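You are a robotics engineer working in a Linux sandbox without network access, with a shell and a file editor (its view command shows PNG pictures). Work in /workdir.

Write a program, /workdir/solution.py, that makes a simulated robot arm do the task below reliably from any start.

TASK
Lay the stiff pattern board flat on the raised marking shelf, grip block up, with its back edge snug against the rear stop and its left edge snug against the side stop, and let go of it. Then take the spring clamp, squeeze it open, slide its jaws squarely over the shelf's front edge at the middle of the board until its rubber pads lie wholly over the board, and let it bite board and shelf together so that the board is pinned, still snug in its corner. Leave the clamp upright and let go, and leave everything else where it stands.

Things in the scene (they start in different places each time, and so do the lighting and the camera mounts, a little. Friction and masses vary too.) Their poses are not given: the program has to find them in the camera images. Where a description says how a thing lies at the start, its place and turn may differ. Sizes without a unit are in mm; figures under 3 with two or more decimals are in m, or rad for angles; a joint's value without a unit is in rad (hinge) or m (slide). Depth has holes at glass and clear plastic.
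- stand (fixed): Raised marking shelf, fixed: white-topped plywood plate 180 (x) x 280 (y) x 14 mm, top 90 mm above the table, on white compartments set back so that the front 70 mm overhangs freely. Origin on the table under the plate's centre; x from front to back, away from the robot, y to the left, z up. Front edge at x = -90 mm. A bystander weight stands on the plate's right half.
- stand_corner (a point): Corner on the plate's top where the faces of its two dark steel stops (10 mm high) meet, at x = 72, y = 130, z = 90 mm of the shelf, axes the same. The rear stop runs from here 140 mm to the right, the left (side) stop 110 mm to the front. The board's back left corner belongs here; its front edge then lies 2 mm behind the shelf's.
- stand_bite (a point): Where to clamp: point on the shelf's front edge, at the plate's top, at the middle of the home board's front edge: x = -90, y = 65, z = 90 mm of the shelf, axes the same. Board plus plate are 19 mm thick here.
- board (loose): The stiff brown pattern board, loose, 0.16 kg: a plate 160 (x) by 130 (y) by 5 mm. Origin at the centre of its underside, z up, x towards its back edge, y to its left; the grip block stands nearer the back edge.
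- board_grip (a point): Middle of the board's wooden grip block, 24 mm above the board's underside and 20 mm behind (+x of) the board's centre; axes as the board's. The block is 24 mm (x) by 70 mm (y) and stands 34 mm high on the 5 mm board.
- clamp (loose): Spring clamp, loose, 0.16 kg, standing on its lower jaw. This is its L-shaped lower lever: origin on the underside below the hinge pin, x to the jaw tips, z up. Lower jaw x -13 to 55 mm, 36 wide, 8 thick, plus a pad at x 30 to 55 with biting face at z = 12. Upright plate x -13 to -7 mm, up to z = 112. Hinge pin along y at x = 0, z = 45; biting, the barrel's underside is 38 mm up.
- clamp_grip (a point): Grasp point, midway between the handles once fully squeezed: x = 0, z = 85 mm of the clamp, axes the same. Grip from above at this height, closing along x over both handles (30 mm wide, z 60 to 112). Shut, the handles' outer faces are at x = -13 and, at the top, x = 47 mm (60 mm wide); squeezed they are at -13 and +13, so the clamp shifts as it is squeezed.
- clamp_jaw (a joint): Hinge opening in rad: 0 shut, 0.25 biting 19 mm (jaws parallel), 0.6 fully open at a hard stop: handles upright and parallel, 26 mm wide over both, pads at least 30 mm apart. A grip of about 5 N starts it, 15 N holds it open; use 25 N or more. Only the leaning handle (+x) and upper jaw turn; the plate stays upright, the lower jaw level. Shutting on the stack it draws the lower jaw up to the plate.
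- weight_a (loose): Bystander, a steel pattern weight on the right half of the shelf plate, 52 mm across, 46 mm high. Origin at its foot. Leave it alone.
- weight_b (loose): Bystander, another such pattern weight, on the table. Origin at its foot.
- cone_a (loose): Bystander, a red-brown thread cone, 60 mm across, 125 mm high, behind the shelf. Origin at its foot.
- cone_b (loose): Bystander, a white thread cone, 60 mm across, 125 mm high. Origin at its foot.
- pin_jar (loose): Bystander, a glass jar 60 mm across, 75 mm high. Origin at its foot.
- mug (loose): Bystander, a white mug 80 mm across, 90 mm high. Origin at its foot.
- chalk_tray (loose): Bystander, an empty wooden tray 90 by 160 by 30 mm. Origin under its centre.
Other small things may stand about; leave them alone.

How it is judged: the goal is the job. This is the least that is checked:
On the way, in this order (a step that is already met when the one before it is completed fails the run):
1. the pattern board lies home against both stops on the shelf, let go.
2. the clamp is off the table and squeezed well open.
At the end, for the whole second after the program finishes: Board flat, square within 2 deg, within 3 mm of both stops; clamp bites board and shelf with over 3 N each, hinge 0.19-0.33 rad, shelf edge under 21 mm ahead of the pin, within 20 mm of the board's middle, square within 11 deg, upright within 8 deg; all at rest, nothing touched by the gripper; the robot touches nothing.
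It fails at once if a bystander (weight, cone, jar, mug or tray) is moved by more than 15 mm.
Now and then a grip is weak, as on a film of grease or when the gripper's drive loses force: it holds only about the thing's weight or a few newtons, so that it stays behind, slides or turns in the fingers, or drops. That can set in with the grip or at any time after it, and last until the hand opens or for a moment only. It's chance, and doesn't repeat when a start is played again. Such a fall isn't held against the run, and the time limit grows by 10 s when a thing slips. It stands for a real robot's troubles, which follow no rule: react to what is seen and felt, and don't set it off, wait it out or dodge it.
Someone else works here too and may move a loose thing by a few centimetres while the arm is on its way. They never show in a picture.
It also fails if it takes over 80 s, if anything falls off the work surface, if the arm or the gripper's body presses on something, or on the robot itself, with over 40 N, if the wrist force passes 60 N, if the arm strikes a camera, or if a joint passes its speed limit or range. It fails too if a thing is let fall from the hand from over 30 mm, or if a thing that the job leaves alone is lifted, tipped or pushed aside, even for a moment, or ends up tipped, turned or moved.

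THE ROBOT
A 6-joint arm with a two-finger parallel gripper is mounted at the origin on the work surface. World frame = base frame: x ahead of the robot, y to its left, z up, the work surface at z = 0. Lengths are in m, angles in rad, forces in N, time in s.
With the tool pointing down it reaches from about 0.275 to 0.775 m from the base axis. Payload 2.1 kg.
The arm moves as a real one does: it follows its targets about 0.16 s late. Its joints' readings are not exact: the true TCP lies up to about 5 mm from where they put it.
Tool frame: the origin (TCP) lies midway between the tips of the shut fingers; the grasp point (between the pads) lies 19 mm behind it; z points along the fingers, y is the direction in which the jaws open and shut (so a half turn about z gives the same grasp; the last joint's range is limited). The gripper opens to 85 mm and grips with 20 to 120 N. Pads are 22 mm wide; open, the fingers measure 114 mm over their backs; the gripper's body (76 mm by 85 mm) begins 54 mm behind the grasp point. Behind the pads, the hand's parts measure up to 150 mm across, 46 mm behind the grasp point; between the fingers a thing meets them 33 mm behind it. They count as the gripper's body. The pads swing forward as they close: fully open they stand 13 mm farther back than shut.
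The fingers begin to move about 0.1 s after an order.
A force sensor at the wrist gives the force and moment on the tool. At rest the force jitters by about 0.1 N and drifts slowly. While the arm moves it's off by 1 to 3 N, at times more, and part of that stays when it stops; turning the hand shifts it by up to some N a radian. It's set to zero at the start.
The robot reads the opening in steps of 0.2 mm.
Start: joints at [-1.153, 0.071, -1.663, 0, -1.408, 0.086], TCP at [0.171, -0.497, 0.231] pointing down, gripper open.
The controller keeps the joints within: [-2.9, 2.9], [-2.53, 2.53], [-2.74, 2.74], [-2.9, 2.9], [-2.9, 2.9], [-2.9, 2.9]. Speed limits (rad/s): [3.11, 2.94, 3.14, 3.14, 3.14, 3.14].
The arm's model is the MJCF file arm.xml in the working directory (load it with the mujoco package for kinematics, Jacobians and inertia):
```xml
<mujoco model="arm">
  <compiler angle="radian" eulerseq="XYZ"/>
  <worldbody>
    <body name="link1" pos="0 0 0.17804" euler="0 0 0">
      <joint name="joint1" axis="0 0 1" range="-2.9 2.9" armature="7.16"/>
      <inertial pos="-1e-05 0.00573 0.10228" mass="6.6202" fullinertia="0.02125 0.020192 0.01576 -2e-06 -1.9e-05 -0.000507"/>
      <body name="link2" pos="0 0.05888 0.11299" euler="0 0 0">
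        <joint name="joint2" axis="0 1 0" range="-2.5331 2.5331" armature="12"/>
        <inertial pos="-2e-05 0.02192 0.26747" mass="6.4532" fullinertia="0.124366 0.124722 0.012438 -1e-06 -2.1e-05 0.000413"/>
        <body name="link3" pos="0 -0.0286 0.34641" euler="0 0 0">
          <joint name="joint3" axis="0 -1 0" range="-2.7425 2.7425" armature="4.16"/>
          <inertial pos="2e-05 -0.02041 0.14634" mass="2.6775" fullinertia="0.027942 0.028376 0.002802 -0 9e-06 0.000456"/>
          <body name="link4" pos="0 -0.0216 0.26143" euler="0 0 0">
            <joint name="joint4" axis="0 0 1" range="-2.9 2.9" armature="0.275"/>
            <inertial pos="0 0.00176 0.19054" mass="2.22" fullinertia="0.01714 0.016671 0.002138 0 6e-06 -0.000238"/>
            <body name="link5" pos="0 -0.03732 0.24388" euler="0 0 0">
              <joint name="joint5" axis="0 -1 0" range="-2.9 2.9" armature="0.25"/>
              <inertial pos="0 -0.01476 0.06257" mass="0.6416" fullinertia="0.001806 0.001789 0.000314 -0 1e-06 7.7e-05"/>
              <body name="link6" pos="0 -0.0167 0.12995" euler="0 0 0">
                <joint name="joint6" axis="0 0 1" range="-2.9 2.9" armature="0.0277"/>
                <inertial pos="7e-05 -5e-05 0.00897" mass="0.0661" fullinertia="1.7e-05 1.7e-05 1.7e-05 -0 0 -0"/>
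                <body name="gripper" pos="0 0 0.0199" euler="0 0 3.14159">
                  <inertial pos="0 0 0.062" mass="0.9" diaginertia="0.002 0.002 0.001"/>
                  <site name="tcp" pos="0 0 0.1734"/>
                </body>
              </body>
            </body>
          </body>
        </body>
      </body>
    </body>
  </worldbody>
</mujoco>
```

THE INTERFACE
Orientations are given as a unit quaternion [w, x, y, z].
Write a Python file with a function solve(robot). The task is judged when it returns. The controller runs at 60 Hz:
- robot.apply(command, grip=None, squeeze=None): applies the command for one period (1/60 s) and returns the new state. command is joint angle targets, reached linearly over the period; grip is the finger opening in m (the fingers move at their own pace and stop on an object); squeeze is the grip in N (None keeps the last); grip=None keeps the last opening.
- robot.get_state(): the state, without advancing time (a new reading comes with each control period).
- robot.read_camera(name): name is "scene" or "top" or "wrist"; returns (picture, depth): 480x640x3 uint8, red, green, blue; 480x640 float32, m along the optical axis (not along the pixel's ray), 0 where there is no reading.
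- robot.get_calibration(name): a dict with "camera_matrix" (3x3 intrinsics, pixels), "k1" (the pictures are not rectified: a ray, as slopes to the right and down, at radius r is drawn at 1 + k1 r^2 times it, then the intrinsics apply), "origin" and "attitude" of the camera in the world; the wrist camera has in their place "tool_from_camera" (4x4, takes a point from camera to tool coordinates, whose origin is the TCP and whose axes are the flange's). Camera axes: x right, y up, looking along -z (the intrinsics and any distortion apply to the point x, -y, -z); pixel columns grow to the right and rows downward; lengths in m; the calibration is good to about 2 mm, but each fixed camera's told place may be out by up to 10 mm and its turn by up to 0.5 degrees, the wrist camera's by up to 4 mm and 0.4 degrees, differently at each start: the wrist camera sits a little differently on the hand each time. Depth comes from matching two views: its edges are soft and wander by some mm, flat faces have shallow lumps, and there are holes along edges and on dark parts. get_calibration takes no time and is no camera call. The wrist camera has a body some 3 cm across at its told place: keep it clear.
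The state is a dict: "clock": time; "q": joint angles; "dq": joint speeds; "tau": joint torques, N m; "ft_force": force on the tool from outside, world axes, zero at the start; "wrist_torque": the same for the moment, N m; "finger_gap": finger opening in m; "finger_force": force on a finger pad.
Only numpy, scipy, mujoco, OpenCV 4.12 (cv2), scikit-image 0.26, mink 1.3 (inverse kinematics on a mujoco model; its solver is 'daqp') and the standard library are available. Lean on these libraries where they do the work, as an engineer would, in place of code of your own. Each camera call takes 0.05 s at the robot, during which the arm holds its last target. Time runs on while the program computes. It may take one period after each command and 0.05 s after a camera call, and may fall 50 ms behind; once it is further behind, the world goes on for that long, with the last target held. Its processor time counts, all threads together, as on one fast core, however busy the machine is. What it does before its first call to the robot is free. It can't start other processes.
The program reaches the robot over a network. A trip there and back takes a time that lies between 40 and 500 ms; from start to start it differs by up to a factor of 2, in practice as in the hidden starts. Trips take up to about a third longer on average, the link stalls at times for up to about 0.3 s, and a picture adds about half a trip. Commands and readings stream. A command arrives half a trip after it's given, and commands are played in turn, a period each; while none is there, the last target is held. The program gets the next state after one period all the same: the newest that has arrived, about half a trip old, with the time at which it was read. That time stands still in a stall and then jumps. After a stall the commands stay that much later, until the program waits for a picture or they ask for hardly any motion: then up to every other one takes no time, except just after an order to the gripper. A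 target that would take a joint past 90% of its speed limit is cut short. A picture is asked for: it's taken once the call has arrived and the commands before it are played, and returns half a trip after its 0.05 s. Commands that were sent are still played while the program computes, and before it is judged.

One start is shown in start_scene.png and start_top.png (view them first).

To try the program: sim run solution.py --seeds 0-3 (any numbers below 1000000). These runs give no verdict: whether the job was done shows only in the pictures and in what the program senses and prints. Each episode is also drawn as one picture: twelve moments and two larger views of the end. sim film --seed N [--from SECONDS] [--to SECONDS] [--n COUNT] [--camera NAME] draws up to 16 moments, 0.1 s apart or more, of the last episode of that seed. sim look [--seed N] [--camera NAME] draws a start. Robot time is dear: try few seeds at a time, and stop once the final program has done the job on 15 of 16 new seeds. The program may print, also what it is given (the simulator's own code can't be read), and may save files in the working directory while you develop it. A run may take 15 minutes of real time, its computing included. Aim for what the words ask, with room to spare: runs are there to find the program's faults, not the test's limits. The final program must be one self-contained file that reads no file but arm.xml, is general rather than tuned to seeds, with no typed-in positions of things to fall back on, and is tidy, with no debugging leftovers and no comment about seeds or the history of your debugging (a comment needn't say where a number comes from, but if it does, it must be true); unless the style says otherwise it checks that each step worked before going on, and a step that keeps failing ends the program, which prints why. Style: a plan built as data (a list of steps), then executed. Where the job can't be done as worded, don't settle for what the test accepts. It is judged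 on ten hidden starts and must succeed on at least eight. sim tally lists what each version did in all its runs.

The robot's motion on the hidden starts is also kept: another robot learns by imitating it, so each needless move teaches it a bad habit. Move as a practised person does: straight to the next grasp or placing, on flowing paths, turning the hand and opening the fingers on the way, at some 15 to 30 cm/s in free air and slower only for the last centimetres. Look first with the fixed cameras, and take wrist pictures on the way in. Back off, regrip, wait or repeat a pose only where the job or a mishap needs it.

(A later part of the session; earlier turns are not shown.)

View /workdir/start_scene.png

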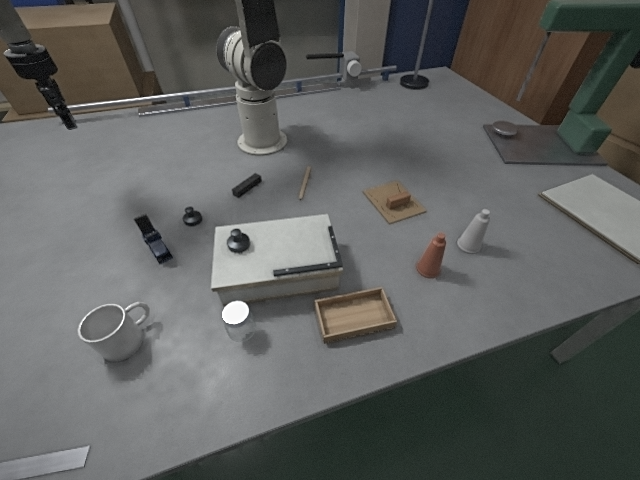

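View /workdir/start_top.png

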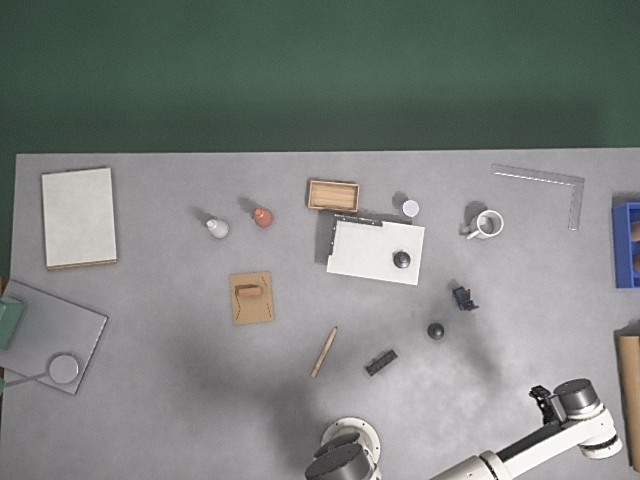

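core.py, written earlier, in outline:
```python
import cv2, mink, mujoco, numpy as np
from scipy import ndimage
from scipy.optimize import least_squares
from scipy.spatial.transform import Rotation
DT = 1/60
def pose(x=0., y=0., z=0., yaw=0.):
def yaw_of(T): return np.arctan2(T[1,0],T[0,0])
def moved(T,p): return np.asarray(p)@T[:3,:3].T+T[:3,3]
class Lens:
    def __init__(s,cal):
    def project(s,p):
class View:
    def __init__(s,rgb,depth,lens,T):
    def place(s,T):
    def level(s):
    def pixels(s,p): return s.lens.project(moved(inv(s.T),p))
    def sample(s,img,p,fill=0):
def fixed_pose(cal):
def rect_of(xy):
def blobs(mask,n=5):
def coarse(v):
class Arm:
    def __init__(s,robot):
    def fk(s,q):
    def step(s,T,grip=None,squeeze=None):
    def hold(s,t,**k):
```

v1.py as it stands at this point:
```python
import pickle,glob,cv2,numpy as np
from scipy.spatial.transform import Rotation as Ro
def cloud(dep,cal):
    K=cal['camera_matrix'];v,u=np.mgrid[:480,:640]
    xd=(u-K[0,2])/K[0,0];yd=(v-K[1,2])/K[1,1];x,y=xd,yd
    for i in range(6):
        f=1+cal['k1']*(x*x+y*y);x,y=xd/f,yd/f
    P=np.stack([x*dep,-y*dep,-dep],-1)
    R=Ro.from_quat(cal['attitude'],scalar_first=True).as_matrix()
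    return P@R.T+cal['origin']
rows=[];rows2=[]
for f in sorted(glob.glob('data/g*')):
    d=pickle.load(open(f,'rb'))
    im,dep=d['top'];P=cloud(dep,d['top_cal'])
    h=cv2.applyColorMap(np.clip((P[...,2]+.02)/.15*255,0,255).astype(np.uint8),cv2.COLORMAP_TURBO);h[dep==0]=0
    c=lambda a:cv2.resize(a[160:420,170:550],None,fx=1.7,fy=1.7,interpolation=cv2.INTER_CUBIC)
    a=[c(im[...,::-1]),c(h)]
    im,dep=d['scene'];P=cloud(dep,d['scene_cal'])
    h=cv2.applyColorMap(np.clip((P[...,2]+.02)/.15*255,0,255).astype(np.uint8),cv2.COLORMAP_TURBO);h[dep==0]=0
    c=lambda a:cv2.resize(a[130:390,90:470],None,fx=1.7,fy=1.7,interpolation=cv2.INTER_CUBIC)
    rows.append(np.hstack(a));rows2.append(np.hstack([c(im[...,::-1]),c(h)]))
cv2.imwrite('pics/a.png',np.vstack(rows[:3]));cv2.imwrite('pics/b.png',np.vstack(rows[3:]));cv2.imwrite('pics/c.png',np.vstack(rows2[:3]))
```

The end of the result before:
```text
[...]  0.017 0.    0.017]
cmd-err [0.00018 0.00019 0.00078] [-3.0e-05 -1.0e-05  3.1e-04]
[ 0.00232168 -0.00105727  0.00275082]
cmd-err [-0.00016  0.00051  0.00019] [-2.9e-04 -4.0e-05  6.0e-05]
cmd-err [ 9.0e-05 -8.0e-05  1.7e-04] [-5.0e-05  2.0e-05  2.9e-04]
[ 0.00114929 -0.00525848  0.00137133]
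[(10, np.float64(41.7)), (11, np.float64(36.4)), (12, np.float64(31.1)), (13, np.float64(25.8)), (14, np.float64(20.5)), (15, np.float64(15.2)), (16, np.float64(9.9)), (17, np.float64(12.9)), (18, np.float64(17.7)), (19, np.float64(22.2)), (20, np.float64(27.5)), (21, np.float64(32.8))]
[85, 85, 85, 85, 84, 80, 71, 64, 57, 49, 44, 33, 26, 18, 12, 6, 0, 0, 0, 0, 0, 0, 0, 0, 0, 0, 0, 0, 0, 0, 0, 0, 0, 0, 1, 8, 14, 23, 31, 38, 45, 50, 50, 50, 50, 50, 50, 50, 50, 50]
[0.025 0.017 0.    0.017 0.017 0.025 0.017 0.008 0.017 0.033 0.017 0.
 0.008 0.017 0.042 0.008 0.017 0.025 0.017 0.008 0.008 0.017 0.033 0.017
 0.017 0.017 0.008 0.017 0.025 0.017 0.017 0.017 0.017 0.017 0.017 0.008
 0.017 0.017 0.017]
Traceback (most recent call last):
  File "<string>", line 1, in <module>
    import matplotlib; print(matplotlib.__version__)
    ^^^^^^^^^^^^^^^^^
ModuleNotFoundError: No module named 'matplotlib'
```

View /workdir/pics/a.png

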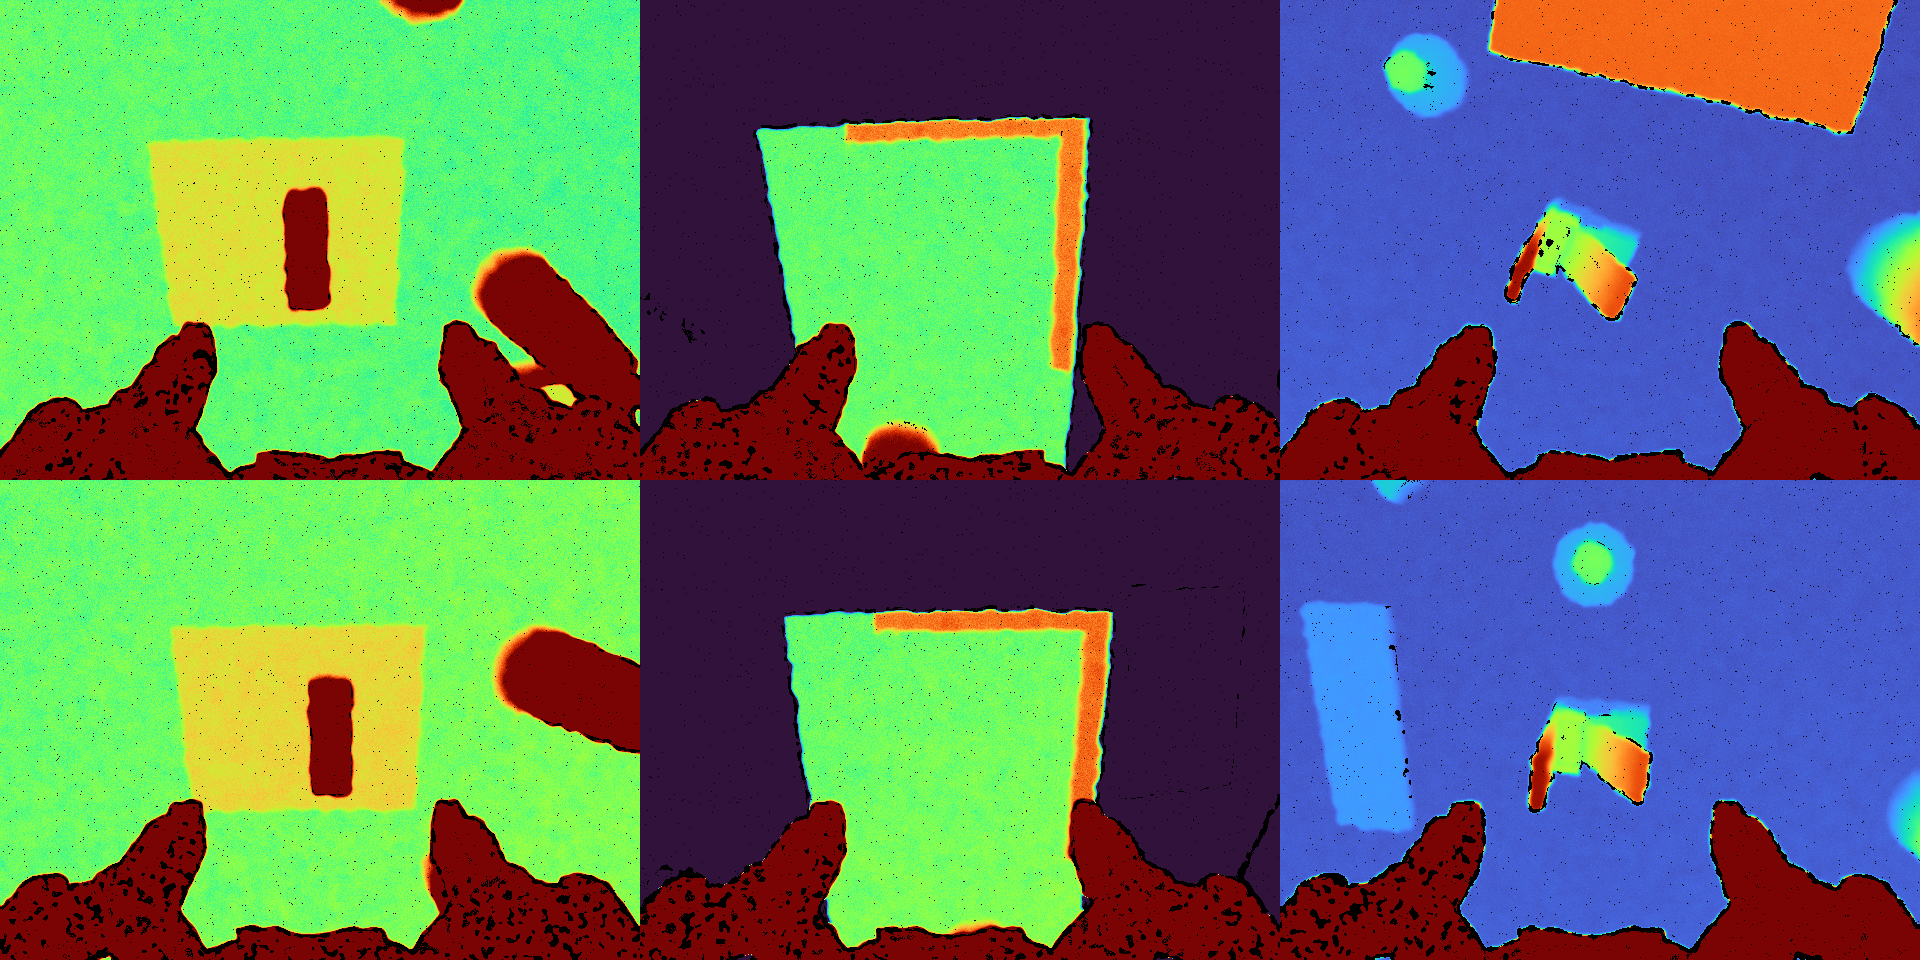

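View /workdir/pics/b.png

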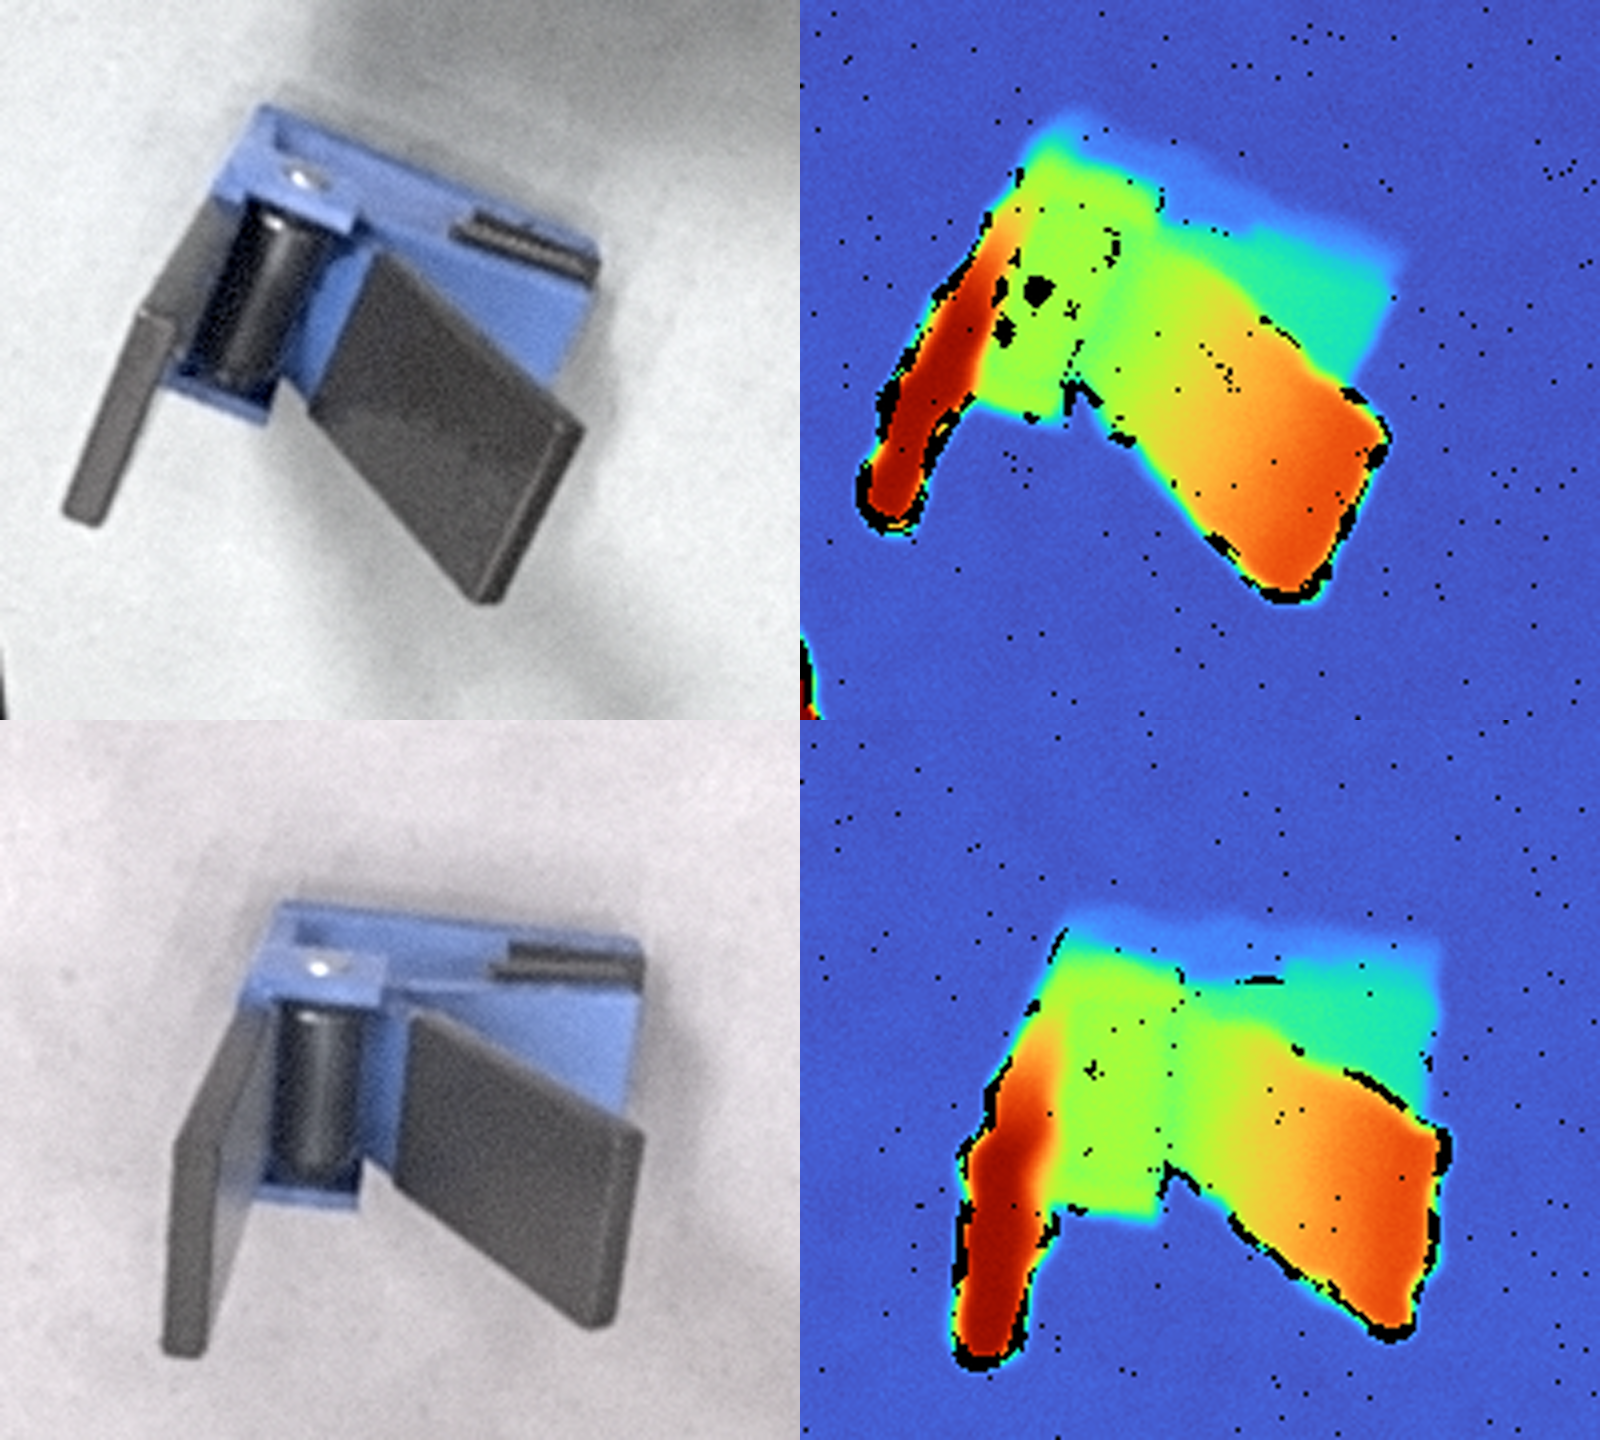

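```bash
cd /workdir; cat > p1.py <<'E'
"""Seat the pattern board in the shelf's corner and pin it with the spring clamp.

Poses are 4x4 matrices, lengths are in metres. The "hand" frame has its origin
at the TCP, x along the closing direction, y towards the wrist camera and z
back along the fingers, so that an unturned hand points straight down.
"""
from collections import Counter, namedtuple
from itertools import product

import cv2
import mink
import mujoco
import numpy as np
from numpy.linalg import inv, norm
from scipy import ndimage
from scipy.optimize import least_squares
from scipy.spatial import ConvexHull
from scipy.spatial.transform import Rotation

cv2.setNumThreads(1)

# ------------------------------------------------------------------ dimensions

MM = 0.001
PERIOD = 1 / 60
TCP_FROM_HAND = np.array([[0, 1, 0, 0], [1, 0, 0, 0], [0, 0, -1, 0], [0, 0, 0, 1.0]])
REACH = 0.85
WRIST_RANGE = 2.85

SHELF_HALF = np.array([0.090, 0.140])
SHELF_TOP, SHELF_UNDERSIDE, STOP_TOP = 0.090, 0.076, 0.100
CORNER = np.array([0.072, 0.130])
BITE_Y = 0.065

BOARD_HALF = np.array([0.080, 0.065])
BOARD_THICK = 0.005
BLOCK_X, BLOCK_HALF, BLOCK_HEIGHT = 0.020, np.array([0.012, 0.035]), 0.034

PIN_Z, HANDLE_X, HANDLE_TOP, LOWER_PAD_Z, JAW_TIP = 0.045, 0.013, 0.112, 0.012, 0.055
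HINGE_BITING, HINGE_OPEN = 0.25, 0.6

WARM, BLUE = 0.07, -0.09            # limits of (red - blue) / (red + green + blue)


class Mishap(Exception):
    """A step did not work; `resume` names the step to go on from, if not the usual one."""

    def __init__(self, why, resume=None):
        super().__init__(why)
        self.resume = resume


# -------------------------------------------------------------------- geometry

def pose(x=0.0, y=0.0, z=0.0, yaw=0.0, pitch=0.0, roll=0.0):
    T = np.eye(4)
    T[:3, :3] = Rotation.from_euler("ZYX", [yaw, pitch, roll]).as_matrix()
    T[:3, 3] = x, y, z
    return T


def coordinates(T):
    """The inverse of pose()."""
    return np.array([*T[:3, 3], np.arctan2(T[1, 0], T[0, 0]),
                     -np.arcsin(np.clip(T[2, 0], -1, 1)), np.arctan2(T[2, 1], T[2, 2])])


def transform(T, points):
    return np.asarray(points) @ T[:3, :3].T + T[:3, 3]


def tilt(T):
    return np.arccos(np.clip(T[2, 2], -1, 1))


def levelled(T):
    return pose(*coordinates(T)[:4])


def raised(T, height):
    return pose(z=height) @ T


def onto_plane(T, point, normal):
    """T turned the least that makes z the normal, with its origin dropped onto the plane."""
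    turn = Rotation.align_vectors([normal], [T[:3, 2]])[0]
    out = np.eye(4)
    out[:3, :3] = turn.as_matrix() @ T[:3, :3]
    out[:3, 3] = T[:3, 3] - normal * ((T[:3, 3] - point) @ normal)
    return out


def thin(points, count):
    return points[np.linspace(0, len(points) - 1, min(count, len(points))).astype(int)]


def fit_plane(points, tolerance):
    """A point and the upward normal of the plane that holds most of the points."""
    points = thin(points, 1500).astype(float)
    a, b, c = points[np.random.default_rng(0).integers(len(points), size=(3, 60))]
    normals = np.cross(b - a, c - a)
    size = norm(normals, axis=1)
    normals, a = normals[size > 0] / size[size > 0, None], a[size > 0]
    near = np.abs(points @ normals.T - np.sum(a * normals, axis=1)) < tolerance
    inliers = near[:, near.sum(axis=0).argmax()]
    for _ in range(3):
        centre = points[inliers].mean(axis=0)
        normal = np.linalg.svd(points[inliers] - centre, full_matrices=False)[2][2]
        inliers = np.abs((points - centre) @ normal) < tolerance
    return centre, normal * np.sign(normal[2])


def blobs(mask, least):
    count, labels, stats, _ = cv2.connectedComponentsWithStats(mask.astype(np.uint8))
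    return [labels == i for i in range(1, count) if stats[i, cv2.CC_STAT_AREA] >= least]


def morph(mask, operation, size):
    kernel = cv2.getStructuringElement(cv2.MORPH_ELLIPSE, (size, size))
    return cv2.morphologyEx(mask.astype(np.uint8), operation, kernel) > 0


# --------------------------------------------------------------------- cameras

class Lens:
    def __init__(self, calibration):
        K, self.k1 = calibration["camera_matrix"], calibration["k1"]
        self.focal, self.centre = np.diag(K)[:2], K[:2, 2]
        drawn = (np.dstack(np.meshgrid(np.arange(640), np.arange(480))) - self.centre) / self.focal
        slope = drawn
        for _ in range(6):
            slope = drawn / (1 + self.k1 * np.sum(slope ** 2, axis=2, keepdims=True))
        self.rays = np.dstack([slope * [1, -1], -np.ones((480, 640))]).astype(np.float32)

    def project(self, points):
        slope = points[..., :2] * [-1, 1] / np.minimum(points[..., 2:], -MM)
        radius2 = np.minimum(np.sum(slope ** 2, axis=-1, keepdims=True), 2.0)
        return slope * (1 + self.k1 * radius2) * self.focal + self.centre


class View:
    """One picture: its points in the world, its brightness and how warm its colours are."""

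    def __init__(self, picture, depth, lens, camera):
        self.lens, self.depth, self.valid = lens, depth, depth > 0
        self.place(camera)
        red, green, blue = cv2.split(cv2.GaussianBlur(picture, (0, 0), 0.7).astype(np.float32) + 4)
        self.light = (red + green + blue) / 3
        self.warm = (red - blue) / (3 * self.light)
        grey = self.warm[::6, ::6][np.abs(self.warm[::6, ::6]) < 0.05]
        self.warm -= np.median(grey) if grey.size else 0.0

    def place(self, camera):
        self.camera = camera
        self.xyz = cv2.transform(self.lens.rays * self.depth[..., None], camera[:3])

    def points_in(self, frame):
        return cv2.transform(self.xyz, inv(frame)[:3])

    def sample(self, image, points):
        """The image's values where a 2-D array of world points is drawn; nan outside it."""
        pixels = self.lens.project(transform(inv(self.camera), points)).astype(np.float32)
        return cv2.remap(image.astype(np.float32, copy=False), pixels, None, cv2.INTER_LINEAR,
                         borderValue=np.nan)

    def heights(self, frame):
        """Height above the frame's xy plane for each pixel, small holes filled."""
        z = self.points_in(frame)[..., 2] * self.valid
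        weight = cv2.blur(self.valid.astype(np.float32), (7, 7))
        filled = cv2.blur(z, (7, 7)) / np.where(weight > 0.1, weight, np.nan)
        return np.where(self.valid, z, filled)


# ------------------------------------------------------ the scene from overhead

def overhead_view(robot, lens):
    """A picture from the top camera, its pose corrected so that the table lies at z = 0."""
    calibration = robot.get_calibration("top")
    camera = pose(*calibration["origin"])
    camera[:3, :3] = Rotation.from_quat(calibration["attitude"], scalar_first=True).as_matrix()
    view = View(*robot.read_camera("top"), lens, camera)
    points = view.xyz[::4, ::4][view.valid[::4, ::4]]
    table = points[(np.abs(points[:, 2]) < 0.03) & (norm(points[:, :2], axis=1) < REACH)]
    under = pose(*camera[:2, 3])
    view.place(under @ inv(onto_plane(under, *fit_plane(table, 0.01))) @ camera)
    x, y, z = cv2.split(view.xyz)
    view.valid = view.valid & (x > 0) & (np.hypot(x, y) > 0.2) & (np.hypot(x, y) < REACH) & (z < 0.17)
    return view


def find_rectangle(view, mask, half, name):
    """The level pose of the blob most like a rectangle of this size, x away from the robot."""
    found = []
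    for blob in blobs(mask, 300):
        centre, size, degrees = cv2.minAreaRect(view.xyz[blob & view.valid][:, :2])
        for sides, yaw in ((size, np.radians(degrees)), (size[::-1], np.radians(degrees + 90))):
            found.append((np.abs(sides - 2 * half).sum(), *centre, (yaw + np.pi / 2) % np.pi - np.pi / 2))
    if not found or min(found)[0] > 0.06:
        raise Mishap(f"the top camera does not show the {name}")
    _, x, y, yaw = min(found)
    return pose(x, y, yaw=yaw)


def spot_shelf(view):
    high = morph(view.valid & (view.xyz[..., 2] > 0.06), cv2.MORPH_CLOSE, 3)
    return find_rectangle(view, morph(high, cv2.MORPH_OPEN, 21), SHELF_HALF, "shelf")


def spot_board(view):
    brown = morph(view.valid & (view.warm > WARM), cv2.MORPH_CLOSE, 3)
    return find_rectangle(view, morph(brown, cv2.MORPH_OPEN, 9), BOARD_HALF, "board")


def spot_clamp(view):
    """Roughly where the clamp is. The wrist camera is left to tell how it is turned."""
    found = blobs(view.valid & (view.warm < BLUE), 8)
    if not found:
        raise Mishap("the top camera does not show the clamp")
    x, y, _ = view.xyz[min(found, key=lambda blob: view.warm[blob].sum())].mean(axis=0)
    return pose(x - 0.012, y)


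def spot_obstacles(view, shelf):
    """Points (x, y, top) on what stands about. Far depth blurs tops, so they are rounded up."""
    points = view.xyz[::2, ::2][view.valid[::2, ::2]].astype(float)
    z = points[:, 2]
    on_shelf = np.all(np.abs(transform(inv(shelf), points)[:, :2]) < SHELF_HALF + 0.012, axis=1)
    points[:, 2] = np.select([z > 0.11, on_shelf, z > 0.055, z > 0.02], [0.14, 0, 0.115, 0.05], 0)
    return points[points[:, 2] > 0]


# ------------------------------------------------ the scene from the wrist camera

def fit_outline(view, frame, edges, reach, visible):
    """Slide and turn the frame in its plane until its edges lie on the picture's.

    An edge is (start, end, outward direction, image, least drop): the image falls
    outwards across it by at least that much per millimetre.
    """
    offsets = np.arange(-reach, reach + 0.25 * MM, 0.5 * MM)
    spots, normals, shifts = [], [], []
    for start, end, outward, image, least in edges:
        along = np.linspace(start, end, int(norm(np.subtract(end, start)) / (2 * MM)))
        grid = transform(frame, along[:, None] + offsets[:, None] * [*outward, 0])
        values = np.where(view.sample(visible, grid) > 0.99, view.sample(image, grid), np.nan)
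        drop = -ndimage.gaussian_filter1d(values, 1.0, axis=1, order=1, truncate=2.5) * 2
        drop = np.pad(drop, ((0, 0), (1, 1)), constant_values=np.nan)
        best = np.clip(np.nan_to_num(drop, nan=-1).argmax(axis=1), 1, len(offsets))
        before, peak, after = (drop[np.arange(len(along)), best + i] for i in (-1, 0, 1))
        good = (peak > least) & (before + after < 2 * peak)
        before, peak, after = before[good], peak[good], after[good]
        shifts += list(offsets[best[good] - 1] + 0.25 * MM * (before - after) / (before - 2 * peak + after))
        spots += list(along[good, :2])
        normals += [outward] * good.sum()
    spots, normals, shifts = np.array(spots), np.array(normals, float), np.array(shifts)
    if len(shifts) < 20 or np.abs(normals).sum(axis=0).min() < 5:
        return None
    effect = np.c_[normals, spots[:, 0] * normals[:, 1] - spots[:, 1] * normals[:, 0]]
    x, y, yaw = least_squares(lambda p: effect @ p - shifts, np.zeros(3), lambda p: effect.copy(),
                              loss="soft_l1", f_scale=0.2 * MM, x_scale=[MM, MM, 0.01]).x
    return frame @ pose(x, y, yaw=yaw)


def measure_shelf(view, guess):
    """The shelf's pose from its top face, its outline and the faces of its stops."""
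    top = guess @ pose(z=SHELF_TOP)
    local = view.points_in(top)
    plate = (view.valid & (np.abs(view.warm) < WARM) & (np.abs(local[..., 2]) < 0.012)
             & (np.abs(local[..., 0]) < SHELF_HALF[0]) & (np.abs(local[..., 1]) < SHELF_HALF[1]))
    plate = morph(morph(plate, cv2.MORPH_CLOSE, 3), cv2.MORPH_ERODE, 5) & view.valid
    if plate.sum() < 1000:
        raise Mishap("the wrist camera does not show the shelf")
    top = onto_plane(top, *fit_plane(view.xyz[plate], 1.2 * MM))
    height = view.heights(top)
    stop = STOP_TOP - SHELF_TOP
    visible = ~(height > stop + 0.004)
    on_plate = np.clip(height / 0.04, -1, -0.5).astype(np.float32) * 2
    off_stop = -np.clip(height / stop, 0, 1)
    (front, left), (cx, cy) = SHELF_HALF * [-1, 1], CORNER
    rim = [((front, -left + 0.01, 0), (front, left - 0.004, 0), (-1, 0)),
           ((front + 0.004, left, 0), (cx - 0.115, left, 0), (0, 1))]
    eye = transform(inv(top), view.camera[:3, 3])

    def stops(rear_z, side_z):
        return [((cx, cy - 0.135, rear_z), (cx, cy - 0.008, rear_z), (1, 0)),
                ((cx - 0.105, cy, side_z), (cx - 0.008, cy, side_z), (0, 1))]

    by_depth = ([(*edge, on_plate, 0.15) for edge in rim]
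                + [(*edge, off_stop, 0.12) for edge in stops(stop / 2, stop / 2)])
    by_light = [(*edge, np.log(view.light), 0.08)
                for edge in rim + stops(stop * (eye[0] > cx), stop * (eye[1] > cy))]
    for edges, reach in ((by_depth, 0.018), (by_depth, 0.006)):
        top = fit_outline(view, top, edges, reach, visible)
        if top is None:
            raise Mishap("the wrist camera does not show the shelf's edges")
    sharp = fit_outline(view, top, by_light, 0.003, visible)
    return (top if sharp is None else sharp) @ pose(z=-SHELF_TOP)


def refine_board(view, board):
    """The board's pose, from a close guess, by the outline of its top face."""
    top = board @ pose(z=BOARD_THICK)
    visible = ~(view.heights(top) > 0.012)
    hx, hy = BOARD_HALF
    edges = []
    for side in (-1, 1):
        edges += [((side * hx, 0.005 - hy, 0), (side * hx, hy - 0.005, 0), (side, 0), view.warm, 0.02),
                  ((0.005 - hx, side * hy, 0), (hx - 0.005, side * hy, 0), (0, side), view.warm, 0.02)]
    for reach in (0.012, 0.004):
        top = fit_outline(view, top, edges, reach, visible)
        if top is None:
            return None
    return top @ pose(z=-BOARD_THICK)


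def match_board(view, blob):
    """How well a brown blob matches the board (0 to 1), and the board's rough pose if it does."""
    centre, normal = fit_plane(view.xyz[blob & view.valid], 1.5 * MM)
    plane = onto_plane(pose(*centre), centre, normal)
    cell, span = 3 * MM, 56
    axis = np.arange(-span, span + 1) * cell
    grid = np.dstack([*np.meshgrid(axis, axis), np.zeros((len(axis),) * 2)])
    height = view.sample(view.heights(plane), transform(plane, grid))
    brown = view.sample(view.warm, transform(plane, grid)) > WARM
    plate = (brown & (np.abs(height) < 0.003)) * 1.0 - ((height < -0.004) | (~brown & (height < 0.003)))
    local = transform(inv(plane), view.xyz[blob & view.valid])
    tops = local[np.abs(local[:, 2] - BLOCK_HEIGHT) < 0.004]
    bins = np.append(axis, axis[-1] + cell) - cell / 2
    block = np.histogram2d(tops[:, 1], tops[:, 0], [bins, bins])[0] > 2
    seen = np.dstack([plate, 3.0 * block]).astype(np.float32)

    inset = 18
    best = (-np.inf, None)
    for yaw in np.radians(np.arange(0, 360, 8)):
        xy = transform(pose(yaw=-yaw), grid[inset:-inset, inset:-inset])[..., :2]
        model = np.dstack([np.all(np.abs(xy) < BOARD_HALF, axis=2) * 1.0
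                           - 0.5 * np.all(np.abs(xy) < BOARD_HALF + 0.009, axis=2),
                           np.all(np.abs(xy - [BLOCK_X, 0]) < BLOCK_HALF, axis=2) * 0.5])
        _, score, _, at = cv2.minMaxLoc(cv2.matchTemplate(seen, model.astype(np.float32), cv2.TM_CCORR))
        if score > best[0]:
            best = score, plane @ pose(*(np.array(at) - inset) * cell, -BOARD_THICK, yaw)
    full = 0.5 * (4 * BOARD_HALF.prod() + 12 * BLOCK_HALF.prod()) / cell ** 2
    on_block = np.abs(transform(inv(best[1]) @ plane, tops)[:, :2] - [BLOCK_X, 0]) < BLOCK_HALF + 0.006
    return (best[0] / full if np.all(on_block, axis=1).sum() > 150 else 0.0), best[1]


def measure_board(view):
    """The board's pose wherever it is in the picture, or None."""
    brown = morph(view.warm > WARM, cv2.MORPH_OPEN, 5)
    found = [blob for blob in blobs(brown, 4000) if (blob & view.valid).sum() > 2000]
    for blob in sorted(found, key=np.sum, reverse=True):
        score, board = match_board(view, blob)
        if score > 0.4:
            return refine_board(view, board)
    return None


def hinged(angle):
    """The motion of the clamp's upper lever when it opens by this angle."""
    return pose(z=PIN_Z, pitch=-angle) @ pose(z=-PIN_Z)


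def handle_span(hinge):
    """The width over the clamp's two handles."""
    return HANDLE_X + transform(hinged(hinge - HINGE_OPEN), [HANDLE_X, 0, HANDLE_TOP])[0]


# The clamp as boxes: blue or black, the hinge angle at which the box stands
# square (None on the lower lever), then x range, half width and z range in mm.
CLAMP_PARTS = [
    (True, None, (-13, 55), 18, (0, 8)),
    (True, None, (-13, -7), 18, (0, 60)),
    (True, None, (-13, 9), 18, (37, 53)),
    (False, None, (-7, 7), 15, (38, 51)),
    (False, None, (30, 55), 16, (8, 12)),
    (False, None, (-13, -7), 15, (60, 112)),
    (True, HINGE_BITING, (7, 55), 15, (35, 43)),
    (False, HINGE_BITING, (30, 55), 15, (31, 35)),
    (True, HINGE_OPEN, (7, 13), 15, (42, 60)),
    (False, HINGE_OPEN, (7, 13), 15, (60, 112)),
]


class ClampModel:
    def __init__(self, hinge):
        frames, halves = [], []
        for _, square, xs, half_width, zs in CLAMP_PARTS:
            lever = np.eye(4) if square is None else hinged(hinge - square)
            frames.append(lever @ pose(np.mean(xs) * MM, 0, np.mean(zs) * MM))
            halves.append(np.array([np.ptp(xs) / 2, half_width, np.ptp(zs) / 2]) * MM)
        self.blue = np.array([part[0] for part in CLAMP_PARTS])
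        self.halves, self.to_part = np.array(halves), inv(np.array(frames))
        signs = np.array(list(product((-1, 1), repeat=3)))
        self.corners = np.vstack([transform(T, signs * half) for T, half in zip(frames, halves)])

    def misfit(self, clamp, points, blue):
        """Each point's distance from the nearest face, more if that has the other colour."""
        T = self.to_part @ inv(clamp)
        beyond = np.abs(points @ T[:, :3, :3].transpose(0, 2, 1) + T[:, None, :3, 3]) - self.halves[:, None]
        distance = norm(np.maximum(beyond, 0), axis=2) - np.minimum(beyond.max(axis=2), 0)
        return (distance + 0.004 * (self.blue[:, None] != blue)).min(axis=0)

    def fit(self, clamp, points, blue, free):
        """Adjust the coordinates listed in `free`; returns the mean misfit and the pose."""
        def adjusted(values):
            change = np.zeros(6)
            change[free] = values
            return about @ pose(*change) @ inv(about) @ clamp

        about = pose(*points.mean(axis=0))
        result = least_squares(lambda v: self.misfit(adjusted(v), points, blue), np.zeros(len(free)),
                               loss="soft_l1", f_scale=MM, max_nfev=20, ftol=1e-3,
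                               x_scale=np.array([0.01] * 3 + [0.3] * 3)[free])
        return np.minimum(result.fun, 0.006).mean(), adjusted(result.x)


def crisp(view):
    """Pixels whose depth is not smeared across an edge."""
    spread = cv2.morphologyEx(view.depth, cv2.MORPH_GRADIENT, np.ones((3, 3), np.uint8))
    return view.valid & (spread < 0.006)


def clamp_points(view, region):
    """Points of the region that belong to the blue thing in it, and which of them are blue."""
    blue = morph(view.warm < BLUE, cv2.MORPH_OPEN, 3) & region & (view.light > 25)
    if (blue & view.valid).sum() < 150:
        return None
    centre = np.median(view.xyz[blue & view.valid], axis=0)
    dark = view.light < 3.0 * np.percentile(view.light[blue], 50)
    near = view.valid & region & dark & (norm(view.xyz - centre, axis=2) < 0.11) & (view.warm < WARM)
    blob = max(blobs(morph(near, cv2.MORPH_CLOSE, 5), 1), key=lambda b: (b & blue).sum())
    chosen = blob & near & crisp(view)
    if chosen.sum() < 100:
        return None
    return thin(view.xyz[chosen], 400).astype(float), thin(blue[chosen], 400)


def measure_standing_clamp(view, hand):
    """The pose of the shut clamp standing on the table, or None."""
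    table = view.xyz[::4, ::4][(view.valid & (np.abs(view.xyz[..., 2]) < 0.012))[::4, ::4]]
    ground = onto_plane(pose(), *fit_plane(table, 1.5 * MM))
    height = view.points_in(ground)[..., 2]
    seen = clamp_points(view, (height > 0.004) & (view.xyz[..., 2] < hand[2, 3]))
    if seen is None:
        return None
    points, blue = transform(inv(ground), seen[0]), seen[1]
    model = ClampModel(0.0)
    centre = np.median(points, axis=0)
    guesses = [pose(*centre[:2], yaw=yaw) @ pose(-0.02) for yaw in np.radians(np.arange(0, 360, 20))]
    guesses.sort(key=lambda T: np.minimum(model.misfit(T, points, blue), 0.015).mean())
    error, clamp = min((model.fit(T, points, blue, [0, 1, 3]) for T in guesses[:2]), key=lambda r: r[0])
    print("clamp misfit", error)
    return ground @ clamp if error < 0.003 else None
E
cat > t3.py <<'E'
from p1 import *
import core,pickle,glob,time
class R:
    def get_state(s): return log[0][3]
    def get_calibration(s,n): return pics[0][2]
    def read_camera(s,n): return pics[0][1]
def draw(im,v,T,pts,col=(0,255,0)):
    for u in v.lens.project(transform(inv(v.camera)@T,pts)): cv2.circle(im,tuple((u*16).astype(int)),12,col,-1,cv2.LINE_AA,4)
def box(h,z,c=(0,0)):
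    P=np.array([(-1,-1),(1,-1),(1,1),(-1,1),(-1,-1)])*h+c
    return np.vstack([np.linspace([*a,z],[*b,z],15) for a,b in zip(P,P[1:])])
def cl(m):
    out=[]
    for c in m.corners.reshape(-1,8,3):
        for i in range(8):
            for b in (1,2,4):
                if not i&b: out.append(np.linspace(c[i],c[i|b],7))
    return np.vstack(out)
if __name__=='__main__':
  rows=[]
  for f in sorted(glob.glob('data/e*')):
    log,pics,o=pickle.load(open(f,'rb')); a=core.Arm(R()); r=[]
    tv=overhead_view(R(),Lens(pics[0][2])); sh=spot_shelf(tv)
    print([coordinates(x).round(4) for x in (sh,spot_board(tv),spot_clamp(tv))],len(spot_obstacles(tv,sh)))
    for i in (1,2,3,4):
        n,im,cal,s0,s1,k=pics[i]; L=Lens(cal); t=time.time()
        T=a.fk(s1['q']); v=View(*im,L,T@cal['tool_from_camera']); p=im[0][...,::-1].copy()
        if i==1: X=measure_board(v); draw(p,v,X,box(BOARD_HALF,.005))
        if i==2: X=measure_shelf(v,sh); draw(p,v,X,box(SHELF_HALF,.09));draw(p,v,X,box(BOARD_HALF,.09,CORNER-BOARD_HALF),(0,0,255))
        if i>2: X=measure_standing_clamp(v,T); draw(p,v,X,cl(ClampModel(0)))
        print(i,coordinates(X).round(4),round(time.time()-t,3))
        if i==4: p=cv2.resize(p[140:380,150:470],None,fx=2,fy=2)
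        if i!=3:r.append(p)
    rows.append(np.hstack(r))
  cv2.imwrite('pics/a.png',np.vstack(rows))
E
OMP_NUM_THREADS=1 python t3.py
```

View /workdir/pics/a.png

```text
Traceback (most recent call last):
  File "/workdir/t3.py", line 23, in <module>
    tv=overhead_view(R(),Lens(pics[0][2])); sh=spot_shelf(tv)
                                               ~~~~~~~~~~^^^^
  File "/workdir/p1.py", line 206, in spot_shelf
    return find_rectangle(view, morph(high, cv2.MORPH_OPEN, 21), SHELF_HALF, "shelf")
  File "/workdir/p1.py", line 195, in find_rectangle
    centre, size, degrees = cv2.minAreaRect(view.xyz[blob & view.valid][:, :2])
                            ~~~~~~~~~~~~~~~^^^^^^^^^^^^^^^^^^^^^^^^^^^^^^^^^^^^
cv2.error: OpenCV(4.12.0) /io/opencv/modules/imgproc/src/convhull.cpp:143: error: (-215:Assertion failed) total >= 0 && (depth == CV_32F || depth == CV_32S) in function 'convexHull'
```

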